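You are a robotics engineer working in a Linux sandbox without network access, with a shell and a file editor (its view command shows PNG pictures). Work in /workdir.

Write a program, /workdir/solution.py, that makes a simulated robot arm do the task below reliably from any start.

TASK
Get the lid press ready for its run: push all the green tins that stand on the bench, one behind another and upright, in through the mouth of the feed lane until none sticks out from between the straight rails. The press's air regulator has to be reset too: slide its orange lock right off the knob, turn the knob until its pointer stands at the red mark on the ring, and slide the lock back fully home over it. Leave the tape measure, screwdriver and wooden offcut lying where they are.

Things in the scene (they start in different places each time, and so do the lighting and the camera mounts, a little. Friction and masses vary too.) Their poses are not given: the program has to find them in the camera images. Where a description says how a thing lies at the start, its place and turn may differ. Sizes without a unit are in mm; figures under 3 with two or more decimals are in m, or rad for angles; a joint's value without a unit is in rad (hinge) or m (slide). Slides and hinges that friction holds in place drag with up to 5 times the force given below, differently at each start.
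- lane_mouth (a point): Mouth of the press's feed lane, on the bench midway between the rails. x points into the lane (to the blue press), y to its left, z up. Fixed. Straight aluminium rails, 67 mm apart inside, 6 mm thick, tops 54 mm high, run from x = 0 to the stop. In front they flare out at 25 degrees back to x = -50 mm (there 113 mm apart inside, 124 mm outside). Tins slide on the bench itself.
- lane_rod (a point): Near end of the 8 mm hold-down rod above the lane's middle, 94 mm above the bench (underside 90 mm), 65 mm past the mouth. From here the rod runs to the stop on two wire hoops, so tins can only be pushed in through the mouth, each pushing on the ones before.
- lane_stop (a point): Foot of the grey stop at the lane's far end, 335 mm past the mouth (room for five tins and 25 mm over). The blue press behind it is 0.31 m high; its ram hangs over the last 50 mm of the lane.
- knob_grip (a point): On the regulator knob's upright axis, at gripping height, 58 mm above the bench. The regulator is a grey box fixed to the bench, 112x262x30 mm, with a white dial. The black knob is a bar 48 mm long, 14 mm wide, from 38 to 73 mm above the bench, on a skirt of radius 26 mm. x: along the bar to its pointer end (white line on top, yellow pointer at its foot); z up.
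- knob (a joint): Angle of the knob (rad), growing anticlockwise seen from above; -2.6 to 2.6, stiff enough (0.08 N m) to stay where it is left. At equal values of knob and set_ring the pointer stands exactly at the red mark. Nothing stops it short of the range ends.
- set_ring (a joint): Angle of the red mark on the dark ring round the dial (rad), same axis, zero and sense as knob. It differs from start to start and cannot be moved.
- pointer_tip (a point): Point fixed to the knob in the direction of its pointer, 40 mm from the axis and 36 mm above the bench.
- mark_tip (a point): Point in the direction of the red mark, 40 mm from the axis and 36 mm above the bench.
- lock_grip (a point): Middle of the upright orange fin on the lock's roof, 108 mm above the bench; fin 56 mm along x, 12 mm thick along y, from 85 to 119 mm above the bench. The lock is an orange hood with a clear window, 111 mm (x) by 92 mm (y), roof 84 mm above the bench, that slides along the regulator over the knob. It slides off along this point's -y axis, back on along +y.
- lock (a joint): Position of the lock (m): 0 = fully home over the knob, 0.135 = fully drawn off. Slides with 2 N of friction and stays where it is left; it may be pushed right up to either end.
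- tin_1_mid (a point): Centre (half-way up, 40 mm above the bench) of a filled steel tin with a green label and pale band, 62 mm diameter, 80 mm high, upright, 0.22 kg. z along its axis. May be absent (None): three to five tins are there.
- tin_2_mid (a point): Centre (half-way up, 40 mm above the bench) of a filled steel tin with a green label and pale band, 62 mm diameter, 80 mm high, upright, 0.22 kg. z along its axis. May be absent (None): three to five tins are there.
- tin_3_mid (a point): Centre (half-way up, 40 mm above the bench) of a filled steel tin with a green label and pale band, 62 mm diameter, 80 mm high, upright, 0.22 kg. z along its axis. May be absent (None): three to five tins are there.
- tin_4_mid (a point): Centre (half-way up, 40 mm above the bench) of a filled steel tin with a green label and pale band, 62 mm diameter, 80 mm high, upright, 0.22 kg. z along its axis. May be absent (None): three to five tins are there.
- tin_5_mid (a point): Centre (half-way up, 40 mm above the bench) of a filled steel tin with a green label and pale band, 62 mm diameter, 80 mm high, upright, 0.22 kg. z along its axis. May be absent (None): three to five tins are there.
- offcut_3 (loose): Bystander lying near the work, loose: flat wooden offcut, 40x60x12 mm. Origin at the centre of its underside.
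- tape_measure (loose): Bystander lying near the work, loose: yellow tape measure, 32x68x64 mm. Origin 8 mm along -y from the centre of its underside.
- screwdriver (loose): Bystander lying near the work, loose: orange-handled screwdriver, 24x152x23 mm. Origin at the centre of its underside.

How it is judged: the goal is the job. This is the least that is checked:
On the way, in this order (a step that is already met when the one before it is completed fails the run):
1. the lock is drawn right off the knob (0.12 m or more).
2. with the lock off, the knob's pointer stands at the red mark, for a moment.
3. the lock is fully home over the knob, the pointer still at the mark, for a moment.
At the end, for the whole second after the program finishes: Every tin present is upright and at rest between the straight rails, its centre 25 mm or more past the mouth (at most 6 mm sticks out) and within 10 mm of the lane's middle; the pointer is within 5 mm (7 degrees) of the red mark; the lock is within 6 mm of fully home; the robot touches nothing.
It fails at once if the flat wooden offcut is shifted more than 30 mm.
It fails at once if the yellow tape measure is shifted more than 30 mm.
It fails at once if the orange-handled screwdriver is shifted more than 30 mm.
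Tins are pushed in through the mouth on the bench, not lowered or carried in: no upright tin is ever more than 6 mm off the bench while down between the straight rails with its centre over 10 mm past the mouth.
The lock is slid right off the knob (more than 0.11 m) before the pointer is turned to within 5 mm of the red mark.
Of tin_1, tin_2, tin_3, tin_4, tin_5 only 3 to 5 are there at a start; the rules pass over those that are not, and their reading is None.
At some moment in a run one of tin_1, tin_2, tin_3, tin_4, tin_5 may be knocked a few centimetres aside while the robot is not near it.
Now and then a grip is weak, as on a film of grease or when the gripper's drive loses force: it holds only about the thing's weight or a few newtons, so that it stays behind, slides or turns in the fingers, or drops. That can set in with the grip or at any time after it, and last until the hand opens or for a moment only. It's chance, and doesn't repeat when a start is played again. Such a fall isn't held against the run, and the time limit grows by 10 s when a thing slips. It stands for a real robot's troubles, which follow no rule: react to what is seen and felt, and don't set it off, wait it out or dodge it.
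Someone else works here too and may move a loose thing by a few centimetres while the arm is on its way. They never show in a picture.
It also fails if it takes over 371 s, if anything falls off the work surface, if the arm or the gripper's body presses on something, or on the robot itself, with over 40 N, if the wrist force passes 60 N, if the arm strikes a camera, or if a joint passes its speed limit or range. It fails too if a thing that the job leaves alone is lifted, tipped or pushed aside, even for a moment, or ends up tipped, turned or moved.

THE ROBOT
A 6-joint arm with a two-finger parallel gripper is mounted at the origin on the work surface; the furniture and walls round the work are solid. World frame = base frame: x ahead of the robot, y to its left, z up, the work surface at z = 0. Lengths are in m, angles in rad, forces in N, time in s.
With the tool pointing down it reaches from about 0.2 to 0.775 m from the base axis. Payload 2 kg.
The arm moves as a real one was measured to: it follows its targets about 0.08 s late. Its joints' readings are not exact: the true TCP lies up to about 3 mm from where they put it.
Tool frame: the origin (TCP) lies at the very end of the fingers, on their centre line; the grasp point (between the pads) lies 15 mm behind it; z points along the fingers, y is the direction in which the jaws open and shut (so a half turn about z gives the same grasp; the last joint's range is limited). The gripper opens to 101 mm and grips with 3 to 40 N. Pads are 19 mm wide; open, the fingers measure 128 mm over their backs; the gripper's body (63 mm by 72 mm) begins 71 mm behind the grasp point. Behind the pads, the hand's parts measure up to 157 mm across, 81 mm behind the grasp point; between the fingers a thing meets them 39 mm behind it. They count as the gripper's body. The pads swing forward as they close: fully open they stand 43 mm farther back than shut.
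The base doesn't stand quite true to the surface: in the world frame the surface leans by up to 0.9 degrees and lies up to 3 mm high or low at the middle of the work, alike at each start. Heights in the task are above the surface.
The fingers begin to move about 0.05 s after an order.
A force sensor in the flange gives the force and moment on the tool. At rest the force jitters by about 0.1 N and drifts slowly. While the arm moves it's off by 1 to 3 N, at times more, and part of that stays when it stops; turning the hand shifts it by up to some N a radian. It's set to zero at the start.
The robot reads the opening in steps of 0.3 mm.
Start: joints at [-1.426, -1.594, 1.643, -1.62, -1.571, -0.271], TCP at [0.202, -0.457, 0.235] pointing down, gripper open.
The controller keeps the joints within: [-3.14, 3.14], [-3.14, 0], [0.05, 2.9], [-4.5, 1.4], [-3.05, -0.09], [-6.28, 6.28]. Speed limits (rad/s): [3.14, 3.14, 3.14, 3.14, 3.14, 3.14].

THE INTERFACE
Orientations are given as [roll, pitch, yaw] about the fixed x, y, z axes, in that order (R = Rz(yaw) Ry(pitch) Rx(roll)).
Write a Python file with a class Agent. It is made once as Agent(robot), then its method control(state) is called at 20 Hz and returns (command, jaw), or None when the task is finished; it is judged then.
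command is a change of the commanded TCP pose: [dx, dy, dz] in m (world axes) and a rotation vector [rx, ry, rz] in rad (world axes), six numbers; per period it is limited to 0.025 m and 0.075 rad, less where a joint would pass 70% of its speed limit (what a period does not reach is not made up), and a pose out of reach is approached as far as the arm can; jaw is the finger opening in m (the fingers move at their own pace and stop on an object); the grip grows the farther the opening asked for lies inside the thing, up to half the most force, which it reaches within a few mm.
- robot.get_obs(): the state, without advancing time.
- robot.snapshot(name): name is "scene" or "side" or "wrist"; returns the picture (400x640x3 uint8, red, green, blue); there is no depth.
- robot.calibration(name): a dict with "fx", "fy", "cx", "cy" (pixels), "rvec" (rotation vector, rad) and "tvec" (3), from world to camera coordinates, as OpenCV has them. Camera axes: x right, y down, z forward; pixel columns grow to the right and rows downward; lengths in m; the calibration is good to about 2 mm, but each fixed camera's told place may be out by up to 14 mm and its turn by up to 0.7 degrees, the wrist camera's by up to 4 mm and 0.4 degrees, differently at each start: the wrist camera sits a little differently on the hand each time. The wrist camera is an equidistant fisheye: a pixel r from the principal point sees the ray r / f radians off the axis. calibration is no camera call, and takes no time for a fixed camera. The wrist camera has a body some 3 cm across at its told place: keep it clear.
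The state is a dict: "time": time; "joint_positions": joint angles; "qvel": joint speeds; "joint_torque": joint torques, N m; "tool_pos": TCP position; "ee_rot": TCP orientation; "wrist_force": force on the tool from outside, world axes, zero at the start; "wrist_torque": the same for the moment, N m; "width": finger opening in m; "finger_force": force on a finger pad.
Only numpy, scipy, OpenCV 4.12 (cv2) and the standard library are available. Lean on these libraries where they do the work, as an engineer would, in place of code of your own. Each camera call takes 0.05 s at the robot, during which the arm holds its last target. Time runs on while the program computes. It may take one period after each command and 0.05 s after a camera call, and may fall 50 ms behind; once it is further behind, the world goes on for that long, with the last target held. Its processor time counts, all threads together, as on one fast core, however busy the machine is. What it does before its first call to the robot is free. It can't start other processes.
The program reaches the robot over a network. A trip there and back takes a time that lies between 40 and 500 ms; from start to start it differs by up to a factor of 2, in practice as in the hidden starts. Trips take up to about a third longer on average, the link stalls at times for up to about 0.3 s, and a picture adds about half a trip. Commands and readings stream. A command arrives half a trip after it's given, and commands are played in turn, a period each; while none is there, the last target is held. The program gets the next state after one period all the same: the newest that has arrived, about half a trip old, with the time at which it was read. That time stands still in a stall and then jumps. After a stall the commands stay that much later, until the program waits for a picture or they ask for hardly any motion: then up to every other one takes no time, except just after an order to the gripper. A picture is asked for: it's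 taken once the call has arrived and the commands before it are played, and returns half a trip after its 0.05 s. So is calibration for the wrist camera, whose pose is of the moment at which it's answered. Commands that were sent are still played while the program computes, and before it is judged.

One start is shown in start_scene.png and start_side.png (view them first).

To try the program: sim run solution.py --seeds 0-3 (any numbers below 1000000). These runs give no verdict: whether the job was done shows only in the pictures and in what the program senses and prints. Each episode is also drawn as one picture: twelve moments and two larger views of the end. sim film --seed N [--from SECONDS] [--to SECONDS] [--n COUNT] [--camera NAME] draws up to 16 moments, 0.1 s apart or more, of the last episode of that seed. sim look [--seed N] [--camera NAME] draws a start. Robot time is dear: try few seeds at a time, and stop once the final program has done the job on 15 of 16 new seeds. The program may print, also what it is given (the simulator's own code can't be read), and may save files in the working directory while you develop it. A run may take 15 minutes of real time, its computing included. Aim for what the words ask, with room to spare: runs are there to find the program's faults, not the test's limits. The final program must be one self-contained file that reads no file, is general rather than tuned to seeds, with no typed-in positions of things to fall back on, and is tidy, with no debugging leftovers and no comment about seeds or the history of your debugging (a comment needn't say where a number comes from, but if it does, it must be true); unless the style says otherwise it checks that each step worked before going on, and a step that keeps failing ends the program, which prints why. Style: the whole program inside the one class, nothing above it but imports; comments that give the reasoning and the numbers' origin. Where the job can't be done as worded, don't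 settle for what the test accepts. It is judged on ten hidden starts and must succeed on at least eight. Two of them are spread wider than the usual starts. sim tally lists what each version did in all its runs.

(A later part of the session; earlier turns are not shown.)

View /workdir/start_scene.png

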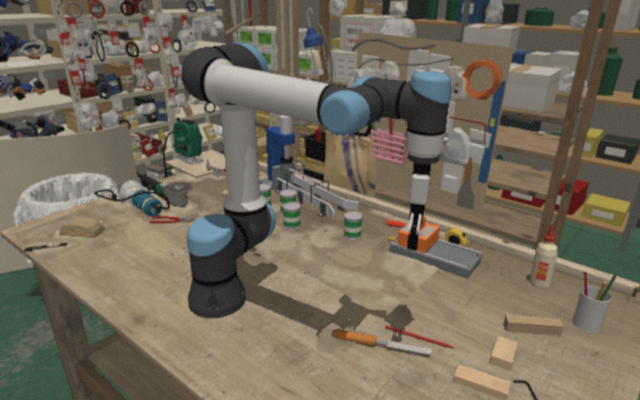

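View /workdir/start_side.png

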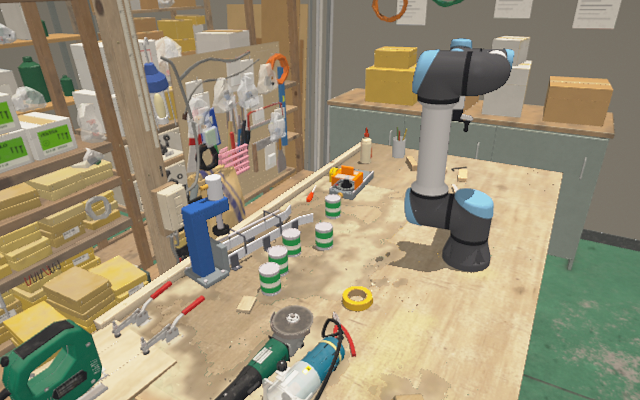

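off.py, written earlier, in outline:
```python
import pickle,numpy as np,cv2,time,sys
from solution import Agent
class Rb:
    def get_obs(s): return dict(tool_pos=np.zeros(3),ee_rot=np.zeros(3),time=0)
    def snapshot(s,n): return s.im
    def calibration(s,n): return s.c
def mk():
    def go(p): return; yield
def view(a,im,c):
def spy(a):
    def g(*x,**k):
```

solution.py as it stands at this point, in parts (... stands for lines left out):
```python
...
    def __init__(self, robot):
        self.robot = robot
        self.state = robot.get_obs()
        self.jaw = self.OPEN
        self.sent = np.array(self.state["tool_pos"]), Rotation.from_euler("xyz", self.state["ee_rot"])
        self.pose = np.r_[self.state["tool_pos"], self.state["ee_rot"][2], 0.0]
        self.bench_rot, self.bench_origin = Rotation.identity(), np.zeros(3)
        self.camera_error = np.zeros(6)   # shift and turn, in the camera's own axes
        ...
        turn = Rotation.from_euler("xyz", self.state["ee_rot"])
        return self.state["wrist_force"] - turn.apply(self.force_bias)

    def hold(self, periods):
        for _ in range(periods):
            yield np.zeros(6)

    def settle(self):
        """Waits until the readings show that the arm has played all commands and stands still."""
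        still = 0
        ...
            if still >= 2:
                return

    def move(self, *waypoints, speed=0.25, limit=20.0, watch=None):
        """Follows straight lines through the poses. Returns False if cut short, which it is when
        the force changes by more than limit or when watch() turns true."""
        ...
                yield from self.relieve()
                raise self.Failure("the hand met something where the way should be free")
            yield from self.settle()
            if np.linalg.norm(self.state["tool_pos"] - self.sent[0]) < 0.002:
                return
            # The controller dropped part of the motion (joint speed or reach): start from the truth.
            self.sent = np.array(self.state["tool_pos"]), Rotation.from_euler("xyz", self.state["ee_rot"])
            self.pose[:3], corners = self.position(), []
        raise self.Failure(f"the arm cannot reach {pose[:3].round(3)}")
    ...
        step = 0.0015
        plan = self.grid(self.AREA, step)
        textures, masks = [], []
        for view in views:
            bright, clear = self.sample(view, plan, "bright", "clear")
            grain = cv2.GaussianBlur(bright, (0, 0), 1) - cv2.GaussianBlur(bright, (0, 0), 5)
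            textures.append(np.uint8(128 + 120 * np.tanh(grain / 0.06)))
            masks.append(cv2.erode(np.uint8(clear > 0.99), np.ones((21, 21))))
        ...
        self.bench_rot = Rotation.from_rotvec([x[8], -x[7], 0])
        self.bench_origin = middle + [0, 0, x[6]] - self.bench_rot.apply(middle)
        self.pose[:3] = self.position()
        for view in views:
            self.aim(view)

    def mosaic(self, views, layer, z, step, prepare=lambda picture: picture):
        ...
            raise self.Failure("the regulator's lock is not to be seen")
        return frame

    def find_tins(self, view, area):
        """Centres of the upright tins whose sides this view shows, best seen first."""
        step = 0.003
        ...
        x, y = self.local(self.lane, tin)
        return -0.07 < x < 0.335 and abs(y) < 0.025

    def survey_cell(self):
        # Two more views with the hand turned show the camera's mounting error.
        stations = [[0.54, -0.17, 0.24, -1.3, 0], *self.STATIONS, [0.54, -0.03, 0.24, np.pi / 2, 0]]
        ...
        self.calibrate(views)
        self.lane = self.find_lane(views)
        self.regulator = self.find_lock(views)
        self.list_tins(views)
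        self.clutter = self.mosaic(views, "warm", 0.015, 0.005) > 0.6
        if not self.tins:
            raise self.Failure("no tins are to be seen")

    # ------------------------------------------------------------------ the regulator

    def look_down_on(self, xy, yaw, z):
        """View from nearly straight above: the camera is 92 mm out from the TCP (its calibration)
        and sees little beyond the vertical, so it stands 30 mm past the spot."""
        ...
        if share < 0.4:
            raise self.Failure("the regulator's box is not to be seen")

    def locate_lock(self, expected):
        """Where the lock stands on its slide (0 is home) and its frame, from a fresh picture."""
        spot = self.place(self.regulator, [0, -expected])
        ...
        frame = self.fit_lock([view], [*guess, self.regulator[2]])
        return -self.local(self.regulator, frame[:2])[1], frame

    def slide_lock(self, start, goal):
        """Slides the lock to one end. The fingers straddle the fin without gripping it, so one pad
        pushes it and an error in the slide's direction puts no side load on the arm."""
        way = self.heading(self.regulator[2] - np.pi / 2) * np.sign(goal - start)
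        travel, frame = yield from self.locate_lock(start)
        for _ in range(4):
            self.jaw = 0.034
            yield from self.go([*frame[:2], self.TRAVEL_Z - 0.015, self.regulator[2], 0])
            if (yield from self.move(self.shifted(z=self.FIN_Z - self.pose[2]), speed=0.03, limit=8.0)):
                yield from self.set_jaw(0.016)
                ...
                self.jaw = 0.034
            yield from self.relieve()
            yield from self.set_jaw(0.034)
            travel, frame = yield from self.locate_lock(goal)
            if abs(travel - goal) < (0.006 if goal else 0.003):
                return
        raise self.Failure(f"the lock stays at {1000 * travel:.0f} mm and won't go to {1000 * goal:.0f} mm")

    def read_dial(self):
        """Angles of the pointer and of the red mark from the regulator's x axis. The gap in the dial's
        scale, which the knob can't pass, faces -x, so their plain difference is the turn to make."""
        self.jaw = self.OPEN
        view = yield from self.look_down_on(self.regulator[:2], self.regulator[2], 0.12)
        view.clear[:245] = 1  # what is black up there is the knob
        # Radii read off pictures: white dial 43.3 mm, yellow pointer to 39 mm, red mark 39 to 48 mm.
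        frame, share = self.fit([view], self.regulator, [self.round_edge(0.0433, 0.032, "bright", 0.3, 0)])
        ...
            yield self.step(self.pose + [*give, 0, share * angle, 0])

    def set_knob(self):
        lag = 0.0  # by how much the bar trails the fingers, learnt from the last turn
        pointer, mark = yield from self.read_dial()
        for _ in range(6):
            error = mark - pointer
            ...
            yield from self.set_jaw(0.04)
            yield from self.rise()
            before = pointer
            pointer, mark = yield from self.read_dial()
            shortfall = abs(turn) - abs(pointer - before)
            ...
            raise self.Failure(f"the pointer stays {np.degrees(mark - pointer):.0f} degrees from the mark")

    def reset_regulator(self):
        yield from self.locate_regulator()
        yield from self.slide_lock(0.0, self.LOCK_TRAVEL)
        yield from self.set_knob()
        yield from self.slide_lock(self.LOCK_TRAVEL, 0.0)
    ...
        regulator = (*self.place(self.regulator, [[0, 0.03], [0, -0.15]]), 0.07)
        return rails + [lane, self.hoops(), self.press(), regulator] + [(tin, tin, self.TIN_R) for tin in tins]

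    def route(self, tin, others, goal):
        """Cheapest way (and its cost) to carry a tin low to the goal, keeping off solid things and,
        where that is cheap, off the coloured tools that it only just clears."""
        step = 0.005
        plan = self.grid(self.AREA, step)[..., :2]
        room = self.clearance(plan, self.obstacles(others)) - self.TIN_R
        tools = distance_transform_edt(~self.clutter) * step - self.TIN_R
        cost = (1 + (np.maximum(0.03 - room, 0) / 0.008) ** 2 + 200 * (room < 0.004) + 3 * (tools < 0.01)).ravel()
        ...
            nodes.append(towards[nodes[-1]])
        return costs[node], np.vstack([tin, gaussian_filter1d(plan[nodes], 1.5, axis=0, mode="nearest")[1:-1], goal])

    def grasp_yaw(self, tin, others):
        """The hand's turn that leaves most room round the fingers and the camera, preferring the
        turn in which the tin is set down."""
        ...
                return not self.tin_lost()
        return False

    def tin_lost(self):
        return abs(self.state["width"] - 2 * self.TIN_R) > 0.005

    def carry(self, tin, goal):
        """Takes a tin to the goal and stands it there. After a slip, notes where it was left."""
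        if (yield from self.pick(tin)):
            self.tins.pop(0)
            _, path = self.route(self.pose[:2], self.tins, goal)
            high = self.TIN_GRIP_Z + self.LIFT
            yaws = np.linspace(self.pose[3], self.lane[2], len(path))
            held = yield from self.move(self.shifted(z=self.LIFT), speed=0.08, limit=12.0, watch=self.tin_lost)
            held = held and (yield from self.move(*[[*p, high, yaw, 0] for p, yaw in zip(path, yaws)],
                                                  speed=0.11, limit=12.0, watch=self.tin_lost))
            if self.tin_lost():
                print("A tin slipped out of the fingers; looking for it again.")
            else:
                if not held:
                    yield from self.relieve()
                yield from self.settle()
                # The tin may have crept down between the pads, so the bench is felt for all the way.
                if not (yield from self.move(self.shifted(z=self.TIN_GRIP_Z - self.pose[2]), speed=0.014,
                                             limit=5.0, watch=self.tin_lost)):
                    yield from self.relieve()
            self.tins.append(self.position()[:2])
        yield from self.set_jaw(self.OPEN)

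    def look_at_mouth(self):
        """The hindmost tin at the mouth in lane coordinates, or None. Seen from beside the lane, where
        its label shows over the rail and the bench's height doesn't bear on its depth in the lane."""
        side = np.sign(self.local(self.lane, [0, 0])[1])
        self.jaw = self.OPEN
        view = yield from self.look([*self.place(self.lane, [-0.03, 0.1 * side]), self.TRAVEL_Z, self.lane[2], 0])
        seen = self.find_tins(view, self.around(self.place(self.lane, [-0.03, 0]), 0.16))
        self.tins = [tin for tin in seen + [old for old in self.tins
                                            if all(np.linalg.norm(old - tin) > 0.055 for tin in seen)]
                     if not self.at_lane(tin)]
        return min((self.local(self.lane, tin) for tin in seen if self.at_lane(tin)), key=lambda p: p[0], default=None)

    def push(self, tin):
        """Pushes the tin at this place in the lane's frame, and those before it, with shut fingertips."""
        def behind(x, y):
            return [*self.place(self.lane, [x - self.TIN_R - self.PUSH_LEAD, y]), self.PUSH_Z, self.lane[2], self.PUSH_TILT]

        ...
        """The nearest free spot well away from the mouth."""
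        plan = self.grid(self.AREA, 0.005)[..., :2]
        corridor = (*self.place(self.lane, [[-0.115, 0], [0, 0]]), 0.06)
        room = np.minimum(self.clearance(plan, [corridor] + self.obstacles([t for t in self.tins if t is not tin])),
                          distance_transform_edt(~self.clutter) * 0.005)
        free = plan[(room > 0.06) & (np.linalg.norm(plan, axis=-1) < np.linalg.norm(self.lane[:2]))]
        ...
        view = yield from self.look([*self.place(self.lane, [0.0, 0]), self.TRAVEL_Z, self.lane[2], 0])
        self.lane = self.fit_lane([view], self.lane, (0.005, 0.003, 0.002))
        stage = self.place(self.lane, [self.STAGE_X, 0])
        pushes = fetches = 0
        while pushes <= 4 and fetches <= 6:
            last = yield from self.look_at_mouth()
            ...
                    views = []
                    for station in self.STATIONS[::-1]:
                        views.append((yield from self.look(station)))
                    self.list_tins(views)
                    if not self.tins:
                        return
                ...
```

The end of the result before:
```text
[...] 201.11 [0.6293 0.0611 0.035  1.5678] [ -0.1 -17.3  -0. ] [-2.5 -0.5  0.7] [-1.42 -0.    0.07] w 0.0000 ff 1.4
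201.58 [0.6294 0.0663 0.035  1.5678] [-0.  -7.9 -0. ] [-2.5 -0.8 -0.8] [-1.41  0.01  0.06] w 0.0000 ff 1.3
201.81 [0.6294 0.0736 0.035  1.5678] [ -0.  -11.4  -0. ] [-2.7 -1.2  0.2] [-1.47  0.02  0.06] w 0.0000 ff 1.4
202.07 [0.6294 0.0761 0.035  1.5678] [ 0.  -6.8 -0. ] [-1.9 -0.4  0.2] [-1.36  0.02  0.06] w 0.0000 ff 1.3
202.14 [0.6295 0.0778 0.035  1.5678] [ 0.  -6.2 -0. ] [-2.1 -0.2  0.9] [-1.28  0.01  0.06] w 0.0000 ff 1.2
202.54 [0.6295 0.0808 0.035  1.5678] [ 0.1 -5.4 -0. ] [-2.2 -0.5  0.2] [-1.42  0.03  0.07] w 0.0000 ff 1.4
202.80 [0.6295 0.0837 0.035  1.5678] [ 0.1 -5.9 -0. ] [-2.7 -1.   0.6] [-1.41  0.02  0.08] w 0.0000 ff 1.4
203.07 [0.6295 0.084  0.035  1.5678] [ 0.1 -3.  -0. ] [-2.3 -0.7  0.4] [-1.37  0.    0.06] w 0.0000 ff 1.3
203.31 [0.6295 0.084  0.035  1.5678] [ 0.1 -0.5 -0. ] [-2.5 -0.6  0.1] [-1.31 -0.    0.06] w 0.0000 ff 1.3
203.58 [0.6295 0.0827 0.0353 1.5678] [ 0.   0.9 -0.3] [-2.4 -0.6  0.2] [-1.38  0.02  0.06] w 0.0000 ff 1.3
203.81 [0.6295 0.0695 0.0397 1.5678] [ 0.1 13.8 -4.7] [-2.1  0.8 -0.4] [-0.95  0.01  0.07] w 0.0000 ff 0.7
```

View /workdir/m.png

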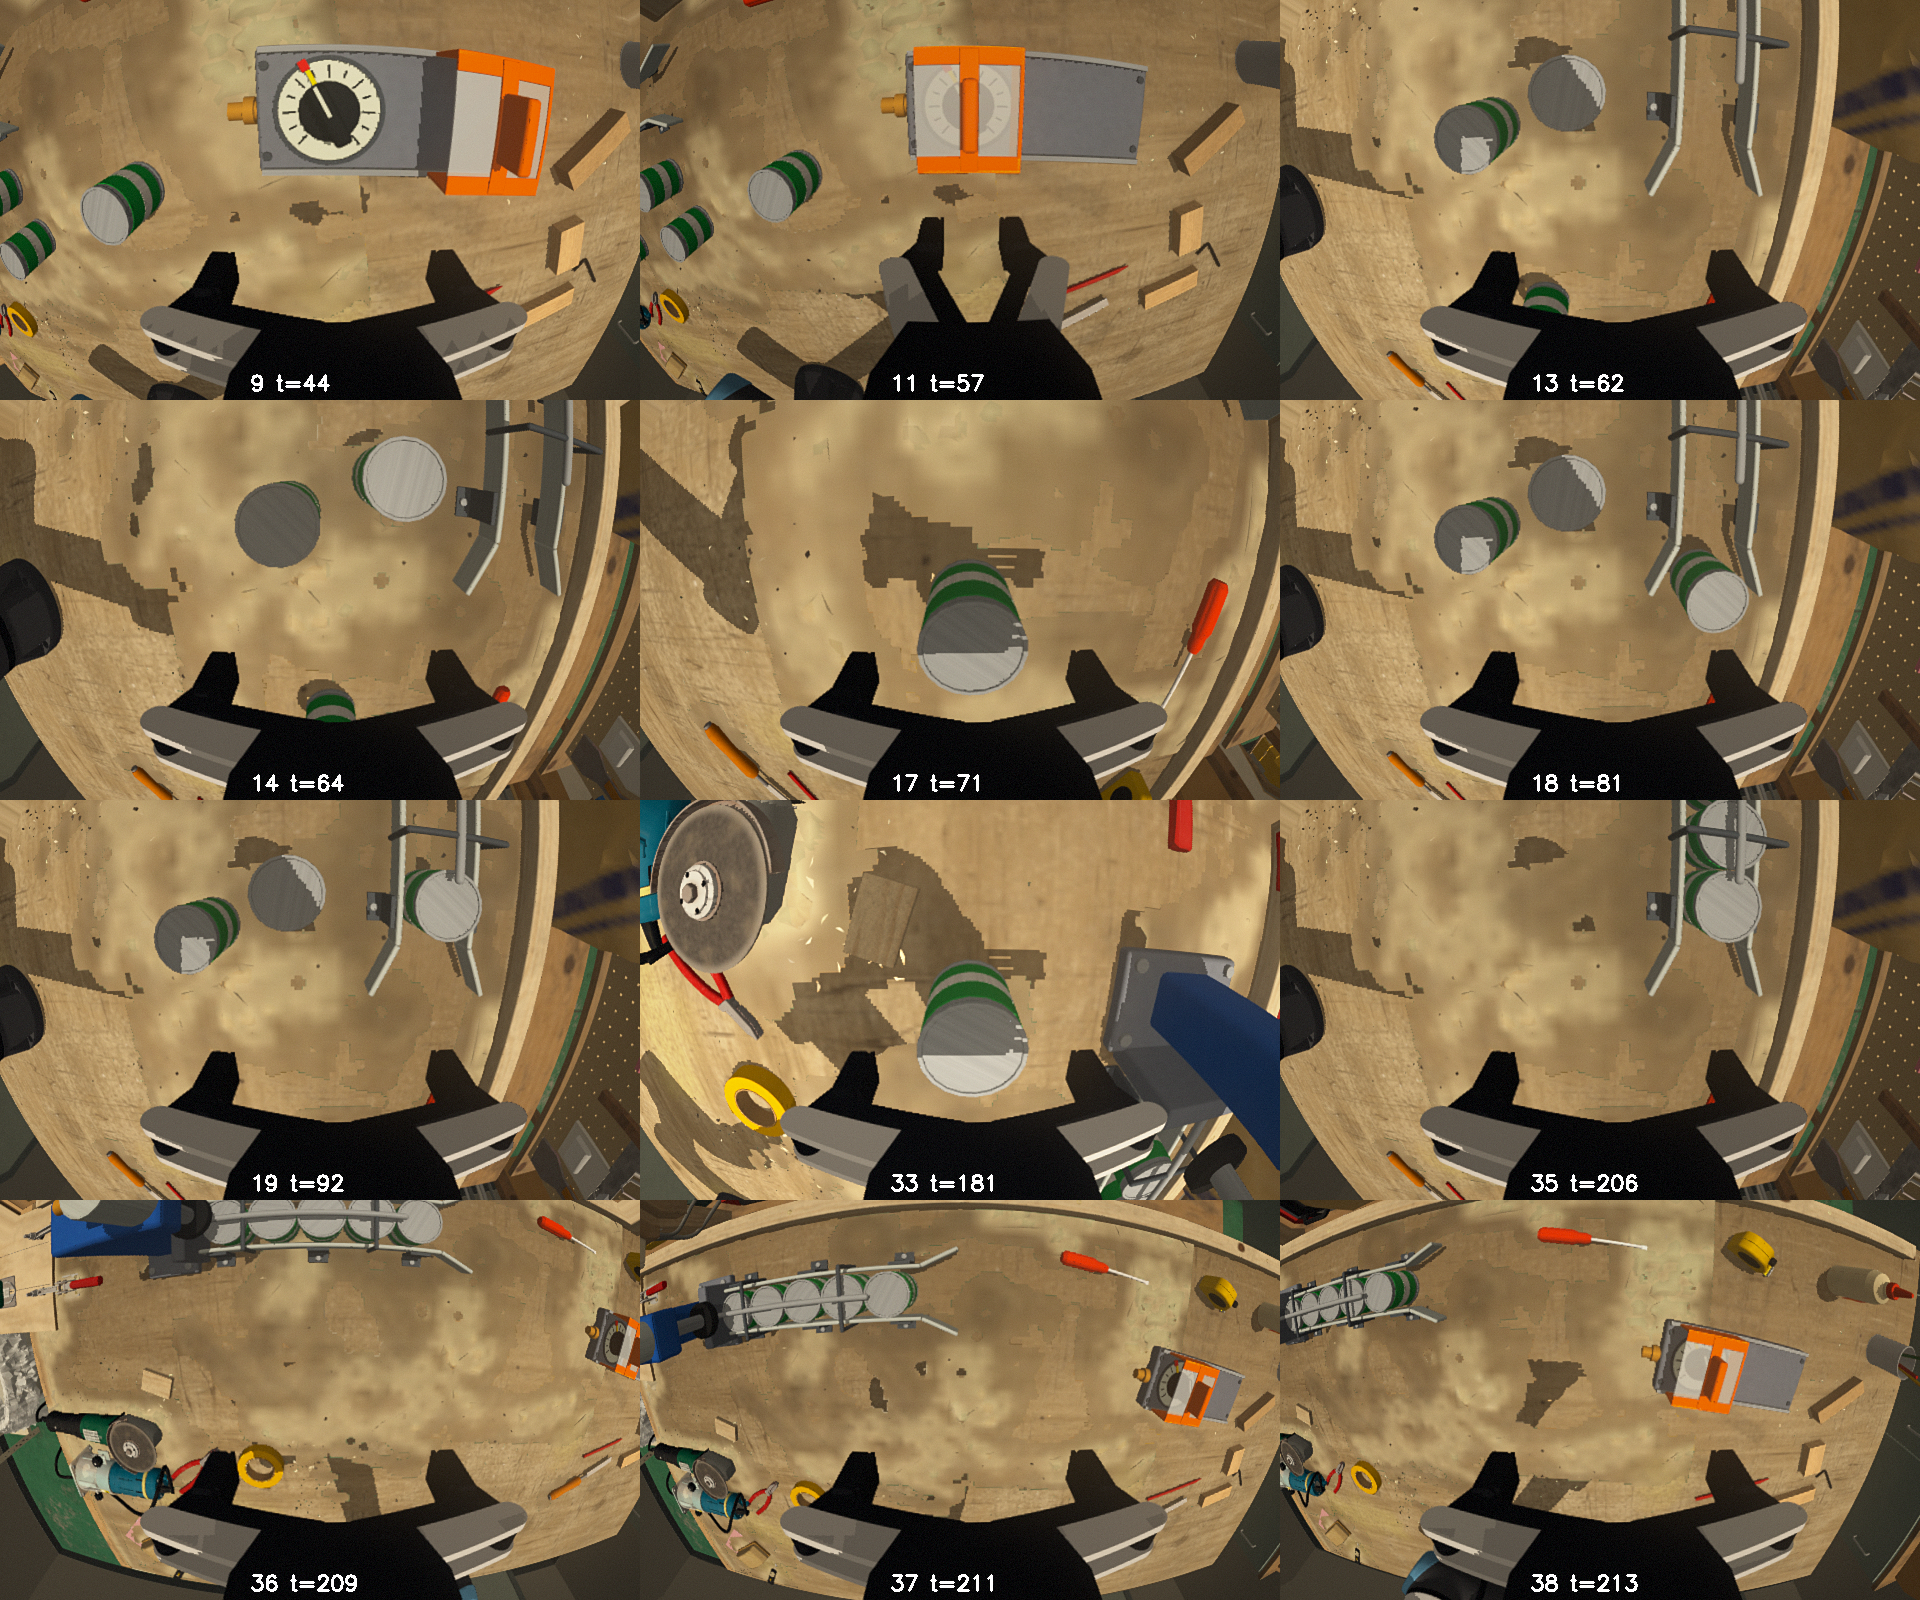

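```bash
cd /workdir; python3 - <<'E'
t=open('solution.py').read()
def rep(a,b):
    global t
    assert t.count(a)==1,(t.count(a),a)
    t=t.replace(a,b)
def between(a,b,new):
    global t
    i=t.index(a); j=t.index(b,i); t=t[:i]+new+t[j:]

between('    def settle(self):','    def move(self','''    def arrived(self):
        turn = Rotation.from_euler("xyz", self.state["ee_rot"]) * self.sent[1].inv()
        return np.linalg.norm(self.state["tool_pos"] - self.sent[0]) < 0.002 and turn.magnitude() < 0.01

    def settle(self):
        """Waits (2 s at most) until the readings show the arm standing still at its target."""
        still = 0
        for _ in range(40):
            yield np.zeros(6)
            still = still + 1 if self.arrived() and np.abs(self.state["qvel"]).max() < 0.01 else 0
            if still >= 2:
                return

''')
between('    def hold(self','    def arrived','')
rep('''            if np.linalg.norm(self.state["tool_pos"] - self.sent[0]) < 0.002:
                return
            # The controller dropped part of the motion (joint speed or reach): start from the truth.
''','''            if self.arrived():
                return
            # The controller dropped part of the motion (joint speed or reach): go on from the readings.
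''')
between('    def find_tins(self','    def survey_cell','''    def find_tins(self, view):
        """Centres of the upright tins in a view."""
        plan = self.grid(self.AREA, 0.003)
        to_eye = view.eye[:2] - plan[..., :2]
        bearing = np.arctan2(to_eye[..., 1], to_eye[..., 0])
        lean = np.linalg.norm(to_eye, axis=-1) / (view.eye[2] - self.TIN_H)

        def seen(layer, radius, z, turns):
            rings = [np.dstack([plan[..., :2] + radius * self.heading(bearing + a), plan[..., 2] + z]) for a in turns]
            return np.array([self.sample(view, ring, layer)[0] for ring in rings])

        # From the side a tin shows green on its upper band, and none on the pale band or the lid.
        label = (seen("green", self.TIN_R, np.mean(self.BAND), (-1.1, -0.6, 0, 0.6, 1.1)).mean(axis=0)
                 - 0.5 * seen("green", self.TIN_R, 0.04, (-0.6, 0, 0.6)).mean(axis=0)
                 - seen("green", 0.026, self.TIN_H, (-0.9, 0, 0.9)).mean(axis=0)
                 - seen("green", 0.012, self.TIN_H, (0, np.pi)).mean(axis=0))
        # From right above it shows only its lid, greyer than the wood all the way round.
        turns = np.linspace(0, 2 * np.pi, 12, endpoint=False)
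        rim = seen("metal", 0.026, self.TIN_H, turns) - seen("metal", 0.036, self.TIN_H, turns)
        lid = 2 * np.clip(rim / 0.08, 0, 1).mean(axis=0) - 1
        score = cv2.blur(np.float32(np.maximum(label * (lean > 0.2), lid * (lean < 0.35))), (2, 2))
        edges = [self.round_edge(self.TIN_R, self.TIN_H, "metal", 0.06, -1),
                 self.round_edge(self.TIN_R, self.BAND[0], "green", 0.4, 1),
                 self.round_edge(self.TIN_R, self.BAND[1], "green", -0.4, 1)]
        tins = []
        while score.max() > 0.45:
            best = np.unravel_index(score.argmax(), score.shape)
            frame, share = self.fit([view], [*plan[best][:2], 0], edges)
            upright = share > (0.45 if label[best] > 0.3 else 0.7)  # a bare disc needs more proof
            if upright:
                tins.append(frame[:2])
            score[np.linalg.norm(plan - plan[best], axis=-1) < (0.055 if upright else 0.015)] = 0
        return tins

    def note_tins(self, view):
        """Updates the list of tins outside the lane from a view; returns all tins that it shows."""
        seen = self.find_tins(view)
        unseen = [old for old in self.tins if all(np.linalg.norm(old - tin) > 0.055 for tin in seen)]
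        self.tins = [tin for tin in seen + unseen if not self.at_lane(tin)]
        return seen

    def at_lane(self, tin):
        """Whether a tin is in the lane, or so placed in the flare that a push takes it in."""
        x, y = self.local(self.lane, tin)
        return -0.07 < x < 0.335 and abs(y) < 0.025

''')
rep('''        self.list_tins(views)
        self.clutter''','''        for view in views:
            self.note_tins(view)
        self.clutter''')

between('    def look_down_on','    def slide_lock','''    def examine(self, spot, z, read):
        """Returns read(view) of a spot on the regulator, seen from nearly straight above. The camera
        is 92 mm out from the TCP (its calibration) and sees little beyond the vertical, so it stands
        30 mm past the spot. If glare or a shadow spoils the reading, it tries from elsewhere."""
        for x, y, up in ((0, 0, 0), (0.03, 0.025, 0.03), (0.03, -0.025, 0.06)):
            xy = self.place(self.regulator, np.add(spot, (x - 0.062, y)))
            view = yield from self.look([*xy, z + up, self.regulator[2], 0])
            try:
                return read(view)
            except self.Failure as why:
                failure = why
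        raise failure

    def read_box(self, view):
        """The regulator's frame: at the knob's axis, with the lock's axes. The lock may start some way
        off home, so the frame comes from the outline of the box, whose ends were read off pictures."""
        sides = [((-0.045, -0.1965), (0.045, -0.1965), 0.030), ((0.048, 0.0615), (0.018, 0.0615), 0.030),
                 ((-0.018, 0.0615), (-0.048, 0.0615), 0.030), ((0.056, -0.18), (0.056, -0.08), 0.034),
                 ((-0.056, -0.08), (-0.056, -0.18), 0.034)]
        edges = [self.straight_edge(a, b, z, 15, "metal", 0.06, 0) for a, b, z in sides]
        lock = self.fit_lock([view], self.regulator)
        guesses = [[*self.place(lock, [0, travel]), lock[2]] for travel in (0, 0.008, 0.016, 0.024)]
        frame, share = max((self.fit([view], guess, edges) for guess in guesses), key=lambda fit: fit[1])
        if share < 0.5:
            raise self.Failure("the regulator's box is not to be seen")
        return frame

    def read_lock(self, view):
        """Where the lock stands on its slide (0 is home), and where its fin is on the bench."""
        travels = np.arange(-0.01, self.LOCK_TRAVEL + 0.01, 0.002)
        rim = np.array([[x, y, 0.084] for x in (-0.047, 0.047) for y in np.linspace(-0.045, 0.045, 19)])
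        cover = self.sample(view, self.place(self.regulator, rim - travels[:, None, None] * [0, 1, 0]), "warm")[0]
        guess = self.place(self.regulator, [0, -travels[cover.mean(axis=1).argmax()]])
        fin = self.fit_lock([view], [*guess, self.regulator[2]])[:2]
        return -self.local(self.regulator, fin)[1], fin

''')
rep("travel, frame = yield from self.locate_lock(start)","travel, fin = yield from self.examine((0, -start), 0.17, self.read_lock)")
rep("travel, frame = yield from self.locate_lock(goal)","travel, fin = yield from self.examine((0, -goal), 0.17, self.read_lock)")
rep("self.go([*frame[:2], self.TRAVEL_Z - 0.015","self.go([*fin, self.TRAVEL_Z - 0.015")
rep("def read_dial(self):","def read_dial(self, view):")
rep('''        self.jaw = self.OPEN
        view = yield from self.look_down_on(self.regulator[:2], self.regulator[2], 0.12)
        view.clear[:245] = 1''','''        view.clear[:] = 1''')
rep("# what is black up there is the knob","# what is black on the dial is the knob, not the hand")
rep('''        lag = 0.0  # by how much the bar trails the fingers, learnt from the last turn
        pointer, mark = yield from self.read_dial()''','''        lag = 0.015  # the bar trails the fingers by about this angle; each turn measures it anew
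        pointer, mark = yield from self.examine((0, 0), 0.14, self.read_dial)''')
rep("yield from self.read_dial()","yield from self.examine((0, 0), 0.14, self.read_dial)")
rep("        yield from self.locate_regulator()\n","        self.regulator = yield from self.examine((0, 0), 0.17, self.read_box)\n")

between('    def grasp_yaw','    def tin_lost','''    def others(self, tin):
        return [other for other in self.tins if np.linalg.norm(other - tin) > 0.02]

    def grasp_yaw(self, tin):
        """The hand's turn that leaves most room round the fingers and the camera, preferring the
        turn in which the tin is set down. The camera never swings across to the press's side."""
        low = [self.hoops(), self.press(), (self.regulator[:2], self.regulator[:2], 0.07)]
        low += [(other, other, self.TIN_R) for other in self.others(tin)]
        fingers = np.array([[x, y] for x in (-0.015, 0.015) for y in (-0.078, -0.05, 0.05, 0.078)])

        def merit(turn):
            hand = [*tin, self.lane[2] + turn]
            camera = self.clearance(self.place(hand, [0.092, 0]), [self.press()]) - 0.035
            return min(self.clearance(self.place(hand, fingers), low).min(), camera, 0.025) - 0.002 * abs(turn)

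        side = np.sign(self.local(self.lane, tin)[1])
        return self.lane[2] + max(side * np.radians(np.arange(-30, 136, 15)), key=merit)

    def find_again(self, expected, pose):
        """Looks from a pose for the tin last seen at a spot. Returns where it is now, or None."""
        self.tins = self.others(expected)
        seen = self.note_tins((yield from self.look(pose)))
        near = [tin for tin in seen if np.linalg.norm(tin - expected) < 0.09 and not self.at_lane(tin)]
        return min(near, key=lambda tin: np.linalg.norm(tin - expected), default=None)

    def pick(self, tin):
        """Closes the fingers on the tin near this spot. Returns whether they hold it."""
        self.jaw = self.OPEN
        for _ in range(3):
            tin = yield from self.find_again(tin, [*tin, self.TRAVEL_Z - 0.03, self.grasp_yaw(tin), 0])
            if tin is None:
                return False
            if np.linalg.norm(tin - self.pose[:2]) > 0.02:  # it has been moved: choose the turn anew
                continue
            # Wide open, the fingertips stay above the tins even at gripping height, so a last look
            # from there is safe and catches a tin that was moved on the way down.
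            if not (yield from self.move([*tin, self.TIN_GRIP_Z, *self.pose[3:]], speed=0.09, limit=10.0)):
                yield from self.relieve()
                return False
            tin = yield from self.find_again(tin, self.pose)
            if tin is None:
                return False
            if np.linalg.norm(tin - self.pose[:2]) < 0.008:
                yield from self.move(self.shifted(*(tin - self.pose[:2])), speed=0.06)
                yield from self.set_jaw(0.05)
                return not self.tin_lost()
        return False

''')
between('    def carry(self','    def push(self','''    def carry(self, tin, goal):
        """Takes a tin to the goal and stands it there. After a slip, finds where it was left."""
        if not (yield from self.pick(tin)):
            yield from self.set_jaw(self.OPEN)
            return
        self.tins = self.others(self.pose[:2])
        _, path = self.route(self.pose[:2], goal)
        yaws = np.linspace(self.pose[3], self.lane[2], len(path))
        poses = [[*p, self.TIN_GRIP_Z + self.LIFT, yaw, 0] for p, yaw in zip(path, yaws)]
        clear = yield from self.move(self.shifted(z=self.LIFT), speed=0.08, limit=12.0, watch=self.tin_lost)
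        clear = clear and (yield from self.move(*poses, speed=0.11, limit=12.0, watch=self.tin_lost))
        if not clear:
            yield from self.relieve()
        yield from self.settle()
        if not self.tin_lost():
            # The tin may have crept down between the pads, so the bench is felt for all the way.
            hanging = self.force()[2]
            if not (yield from self.move(self.shifted(z=self.TIN_GRIP_Z - self.pose[2]), speed=0.014,
                                         watch=lambda: self.force()[2] > hanging + 5.0 or self.tin_lost())):
                yield from self.relieve()
        slipped = self.tin_lost()
        yield from self.set_jaw(self.OPEN)
        if slipped:
            print("A tin slipped out of the fingers; looking for it again.")
            yield from self.find_again(self.pose[:2], [*self.pose[:2], self.TRAVEL_Z, *self.pose[3:]])
        elif not self.at_lane(self.pose[:2]):
            self.tins.append(self.pose[:2])

    def look_at_mouth(self):
        """The hindmost tin at the mouth in lane coordinates, or None. Seen from beside the lane, where
        its label shows over the rail and the bench's height doesn't bear on its depth in the lane."""
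        side = np.sign(self.local(self.lane, [0, 0])[1])
        self.jaw = self.OPEN
        view = yield from self.look([*self.place(self.lane, [-0.03, 0.1 * side]), self.TRAVEL_Z, self.lane[2], 0])
        inside = [self.local(self.lane, tin) for tin in self.note_tins(view) if self.at_lane(tin)]
        return min(inside, key=lambda tin: tin[0], default=None)

''')
rep("def route(self, tin, others, goal):","def route(self, tin, goal):")
rep("self.obstacles(others))","self.obstacles(self.others(tin)))")
rep("self.obstacles([t for t in self.tins if t is not tin])","self.obstacles(self.others(tin))")
t=t[:t.index("        pushes = fetches = 0")]+'''        pushes = fetches = fed = 0
        expected, searched = len(self.tins), False
        while pushes <= 4 and fetches <= 6:
            last = yield from self.look_at_mouth()
            sticks_out = last is not None and last[0] < self.TIN_R + 0.004
            blocking = self.in_the_way()
            if len(blocking) > (0 if sticks_out else 1):
                tin = min(blocking, key=lambda t: self.local(self.lane, t)[0])
                fetches += 1
                yield from self.carry(tin, self.parking_spot(tin))
            elif sticks_out:
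                fed += fetches > 0 or fed == 0
                pushes, fetches = pushes + 1, 0
                yield from self.push(last)
            elif self.tins:
                pushes, fetches, searched = 0, fetches + 1, False
                yield from self.carry(min(blocking or self.tins, key=lambda t: self.route(t, stage)[0]), stage)
            elif not searched:
                for station in self.STATIONS[::-1]:
                    self.note_tins((yield from self.look(station)))
                searched = True
            elif last is None or fed < expected:
                raise self.Failure(f"{fed} of {expected} tins were fed, and no other upright tin is to be seen")
            else:
                return
        raise self.Failure("a tin won't go into the lane" if pushes > 4 else "a tin could not be brought to the mouth")
'''
open('solution.py','w').write(t)

w=open('wrap.txt').read()
i=w.index('    def locate_lock'); j=w.index('    def look_at_mouth')
w=w[:i]+'''    def examine(s,*e):
        r=yield from super().examine(*e); s.say(e[2].__name__,'v%d'%(len(s.V)-1),*[np.round(x,4) for x in r]); return r
'''+w[j:]
i=w.index('    def read_dial'); j=w.index('    def move')
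open('wrap.txt','w').write(w[:i]+w[j:])
E
sed -i 's/,a.AREA)/)/' off.py; python3 off.py | grep -v '^    '; cat > t6.py <<'E'
from off import *
np.set_printoptions(precision=3,suppress=True,linewidth=200)
a,V,D=loadrun(sys.argv[1]); spy(a)
for i,v in enumerate(V):
    a.shares=[]; t=time.process_time(); r=a.find_tins(v); print(i,np.array(sorted(r,key=lambda p:p[1])).ravel(),a.shares,round(time.process_time()-t,2))
E
python3 t6.py 1
```

```text
s1 [ 0.0024 -0.0007 -0.0004  0.0019  0.001   0.0005] [-0.0003 -0.0086  0.    ] [ 0.     -0.     -0.0048] 0.3837370119999999
lane [0.6292 0.0806 1.5667] 0.76 0.5550192530000002
lock [ 0.493  -0.37   -0.1489] 0.9 0.2732899750000002
[ 0.4472 -0.1438  0.4437  0.0376  0.4959  0.1286  0.383   0.376   0.4479  0.4744] [0.71, 0.72, 0.82, 0.75, 0.69, 0.08] 0.17
[ 0.4475 -0.1435  0.443   0.0381  0.4957  0.1295  0.3824  0.377   0.4478  0.4751] [0.8, 0.8, 0.9, 0.72, 0.7] 0.16
[ 0.4478 -0.1427  0.4431  0.0381  0.3821  0.3776  0.4474  0.4756] [0.77, 0.79, 0.82, 0.82, 0.42] 0.17
[ 0.4483 -0.142   0.4439  0.0383  0.4958  0.1296  0.4478  0.4749] [0.83, 0.69, 0.93, 0.87, 0.0, 0.0] 0.17
[0.4439 0.038  0.4955 0.1296] [0.62, 0.78] 0.15
[ 0.4478 -0.1432] [0.77] 0.14
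[ 0.4483 -0.1437  0.4441  0.0366  0.4965  0.1281  0.3836  0.3749] [0.82, 0.47, 0.85, 0.77] 0.16
[ 0.4476 -0.144 ] [0.72] 0.15
s8 [ 0.0013 -0.0007 -0.0004  0.0003 -0.0019 -0.0058] [-0.0008 -0.0098  0.    ] [ 0.     -0.     -0.0054] 0.32367841900000016
lane [ 0.6196 -0.0189  1.5328] 0.83 0.5608967749999998
lock [ 0.4802 -0.3664 -0.1131] 0.93 0.2744318759999995
[0.4156 0.1155 0.3499 0.2536 0.4356 0.4597] [0.68, 0.69, 0.6] 0.14
[0.416  0.1158 0.3499 0.2547 0.4357 0.4608] [0.8, 0.72, 0.73] 0.15
[0.4156 0.116  0.3494 0.2547 0.4351 0.4613] [0.66, 0.86, 0.48] 0.15
[0.4165 0.1159 0.4356 0.4608] [0.84, 1.0] 0.15
[0.416  0.1162] [0.8] 0.13
[] [] 0.13
[0.4168 0.1146 0.3566 0.3236] [0.78, 0.56, 0.0] 0.14
[] [0.25, 0.24] 0.14
s14 [-0.0018 -0.0012 -0.0005 -0.0015  0.0038 -0.0018] [-0.0005 -0.0166  0.    ] [ 0.0001 -0.     -0.0077] 0.32354913200000013
lane [ 0.6497 -0.0011  1.5464] 0.8 0.5695957390000004
lock [ 0.5608 -0.2917  0.172 ] 0.77 0.2745639459999998
[ 0.4895 -0.1152  0.4192 -0.0474  0.5254  0.0553  0.3655  0.2983] [0.78, 0.8, 0.72, 0.81] 0.16
[ 0.49   -0.1147  0.4193 -0.0469  0.3652  0.2994] [0.83, 0.67, 0.91, 0.95] 0.16
[ 0.4904 -0.1135  0.4197 -0.046   0.5253  0.0568  0.3653  0.3002] [0.88, 0.88, 0.83, 0.91] 0.15
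[ 0.4916 -0.1135  0.5261  0.0563] [0.88, 0.61] 0.15
[ 0.4204 -0.0459  0.5252  0.0565] [0.9, 0.7] 0.14
[] [0.3] 0.14
[ 0.4905 -0.1151  0.4202 -0.0485  0.5261  0.0545  0.3669  0.297 ] [0.71, 0.87, 0.79, 1.0] 0.16
[ 0.49   -0.1159  0.4198 -0.0487] [0.71, 1.0] 0.14
0 [ 0.448 -0.144  0.444  0.038] [0.77, 0.84, 0.0] 0.17
1 [ 0.447 -0.144  0.444  0.037  0.496  0.128  0.383  0.375  0.448  0.472] [0.69, 0.7, 0.72, 0.73, 0.84, 0.09] 0.17
2 [ 0.448 -0.144  0.443  0.038  0.496  0.13   0.383  0.377  0.449  0.474] [0.69, 0.77, 0.79, 0.76, 0.73] 0.17
3 [ 0.448 -0.143  0.444  0.038  0.496  0.129  0.383  0.378  0.448  0.475] [0.91, 0.83, 0.76, 0.78, 0.79] 0.17
4 [ 0.447 -0.143] [0.66, 0.84] 0.15
5 [ 0.448 -0.144  0.444  0.035  0.497  0.126] [0.86, 0.79, 0.83, 0.33] 0.17
6 [ 0.448 -0.144  0.444  0.036  0.496  0.126] [0.87, 0.81, 0.75, 0.0, 0.4, 0.37] 0.18
7 [ 0.448 -0.146  0.445  0.035] [0.79, 0.85] 0.16
8 [ 0.448 -0.145  0.444  0.035] [0.85, 0.87, 0.34, 0.12] 0.16
9 [ 0.448 -0.145  0.407  0.091] [0.83, 0.8, 0.32, 0.26, 0.0, 0.09] 0.18
10 [ 0.448 -0.145  0.407  0.091] [0.9, 0.66] 0.15
11 [ 0.448 -0.144  0.407  0.092  0.496  0.126] [0.73, 0.85, 0.81, 0.0] 0.16
12 [0.407 0.095 0.496 0.13 ] [0.0, 0.81, 0.72, 0.0, 0.0] 0.16
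13 [0.406 0.095 0.496 0.13 ] [1.0, 0.67] 0.16
14 [0.406 0.096 0.495 0.13 ] [0.76, 1.0] 0.15
15 [0.406 0.095 0.496 0.13 ] [1.0, 0.7] 0.15
16 [ 0.448 -0.144] [0.72] 0.15
17 [ 0.447 -0.143] [0.68] 0.15
18 [0.629 0.036 0.406 0.095 0.496 0.13 ] [0.98, 0.96, 0.7] 0.16
19 [0.406 0.095 0.63  0.123 0.496 0.13 ] [0.98, 0.7, 0.71] 0.16
20 [0.406 0.095 0.629 0.124] [0.84, 0.77] 0.15
21 [0.407 0.095 0.628 0.124 0.496 0.13 ] [0.79, 0.7, 0.97] 0.16
22 [0.629 0.036 0.406 0.095] [0.67, 0.96, 0.67] 0.16
23 [0.406 0.095 0.63  0.123 0.629 0.186] [0.58, 0.67, 0.71] 0.16
24 [0.405 0.095 0.628 0.124 0.628 0.185] [0.7, 0.52, 0.69] 0.16
25 [0.405 0.095 0.627 0.124 0.627 0.185] [0.67, 0.63, 0.67] 0.16
26 [0.629 0.036 0.63  0.123 0.63  0.185] [0.58, 0.93, 0.64] 0.16
27 [0.63  0.123 0.629 0.185] [0.59, 0.61] 0.15
28 [0.628 0.247 0.382 0.377 0.447 0.476] [0.77, 0.75, 0.97] 0.16
29 [0.382 0.378] [0.0, 0.0, 0.0, 0.0, 0.0, 0.0, 0.83, 0.0, 0.0, 0.0, 0.0] 0.17
30 [0.629 0.036 0.63  0.123 0.629 0.185] [0.66, 0.92, 0.66] 0.16
31 [0.63  0.123 0.63  0.185] [0.66, 0.67] 0.16
32 [0.448 0.476] [0.96] 0.15
33 [0.448 0.476] [0.0, 0.99, 0.0, 0.0, 0.0, 0.0] 0.16
34 [0.629 0.037 0.63  0.123 0.63  0.185] [0.66, 0.91, 0.67] 0.16
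35 [0.629 0.123 0.63  0.185] [0.62, 0.76] 0.15
36 [] [0.39] 0.15
37 [] [0.38, 0.23, 0.39] 0.16
38 [0.629 0.122] [0.59, 0.26] 0.15
```

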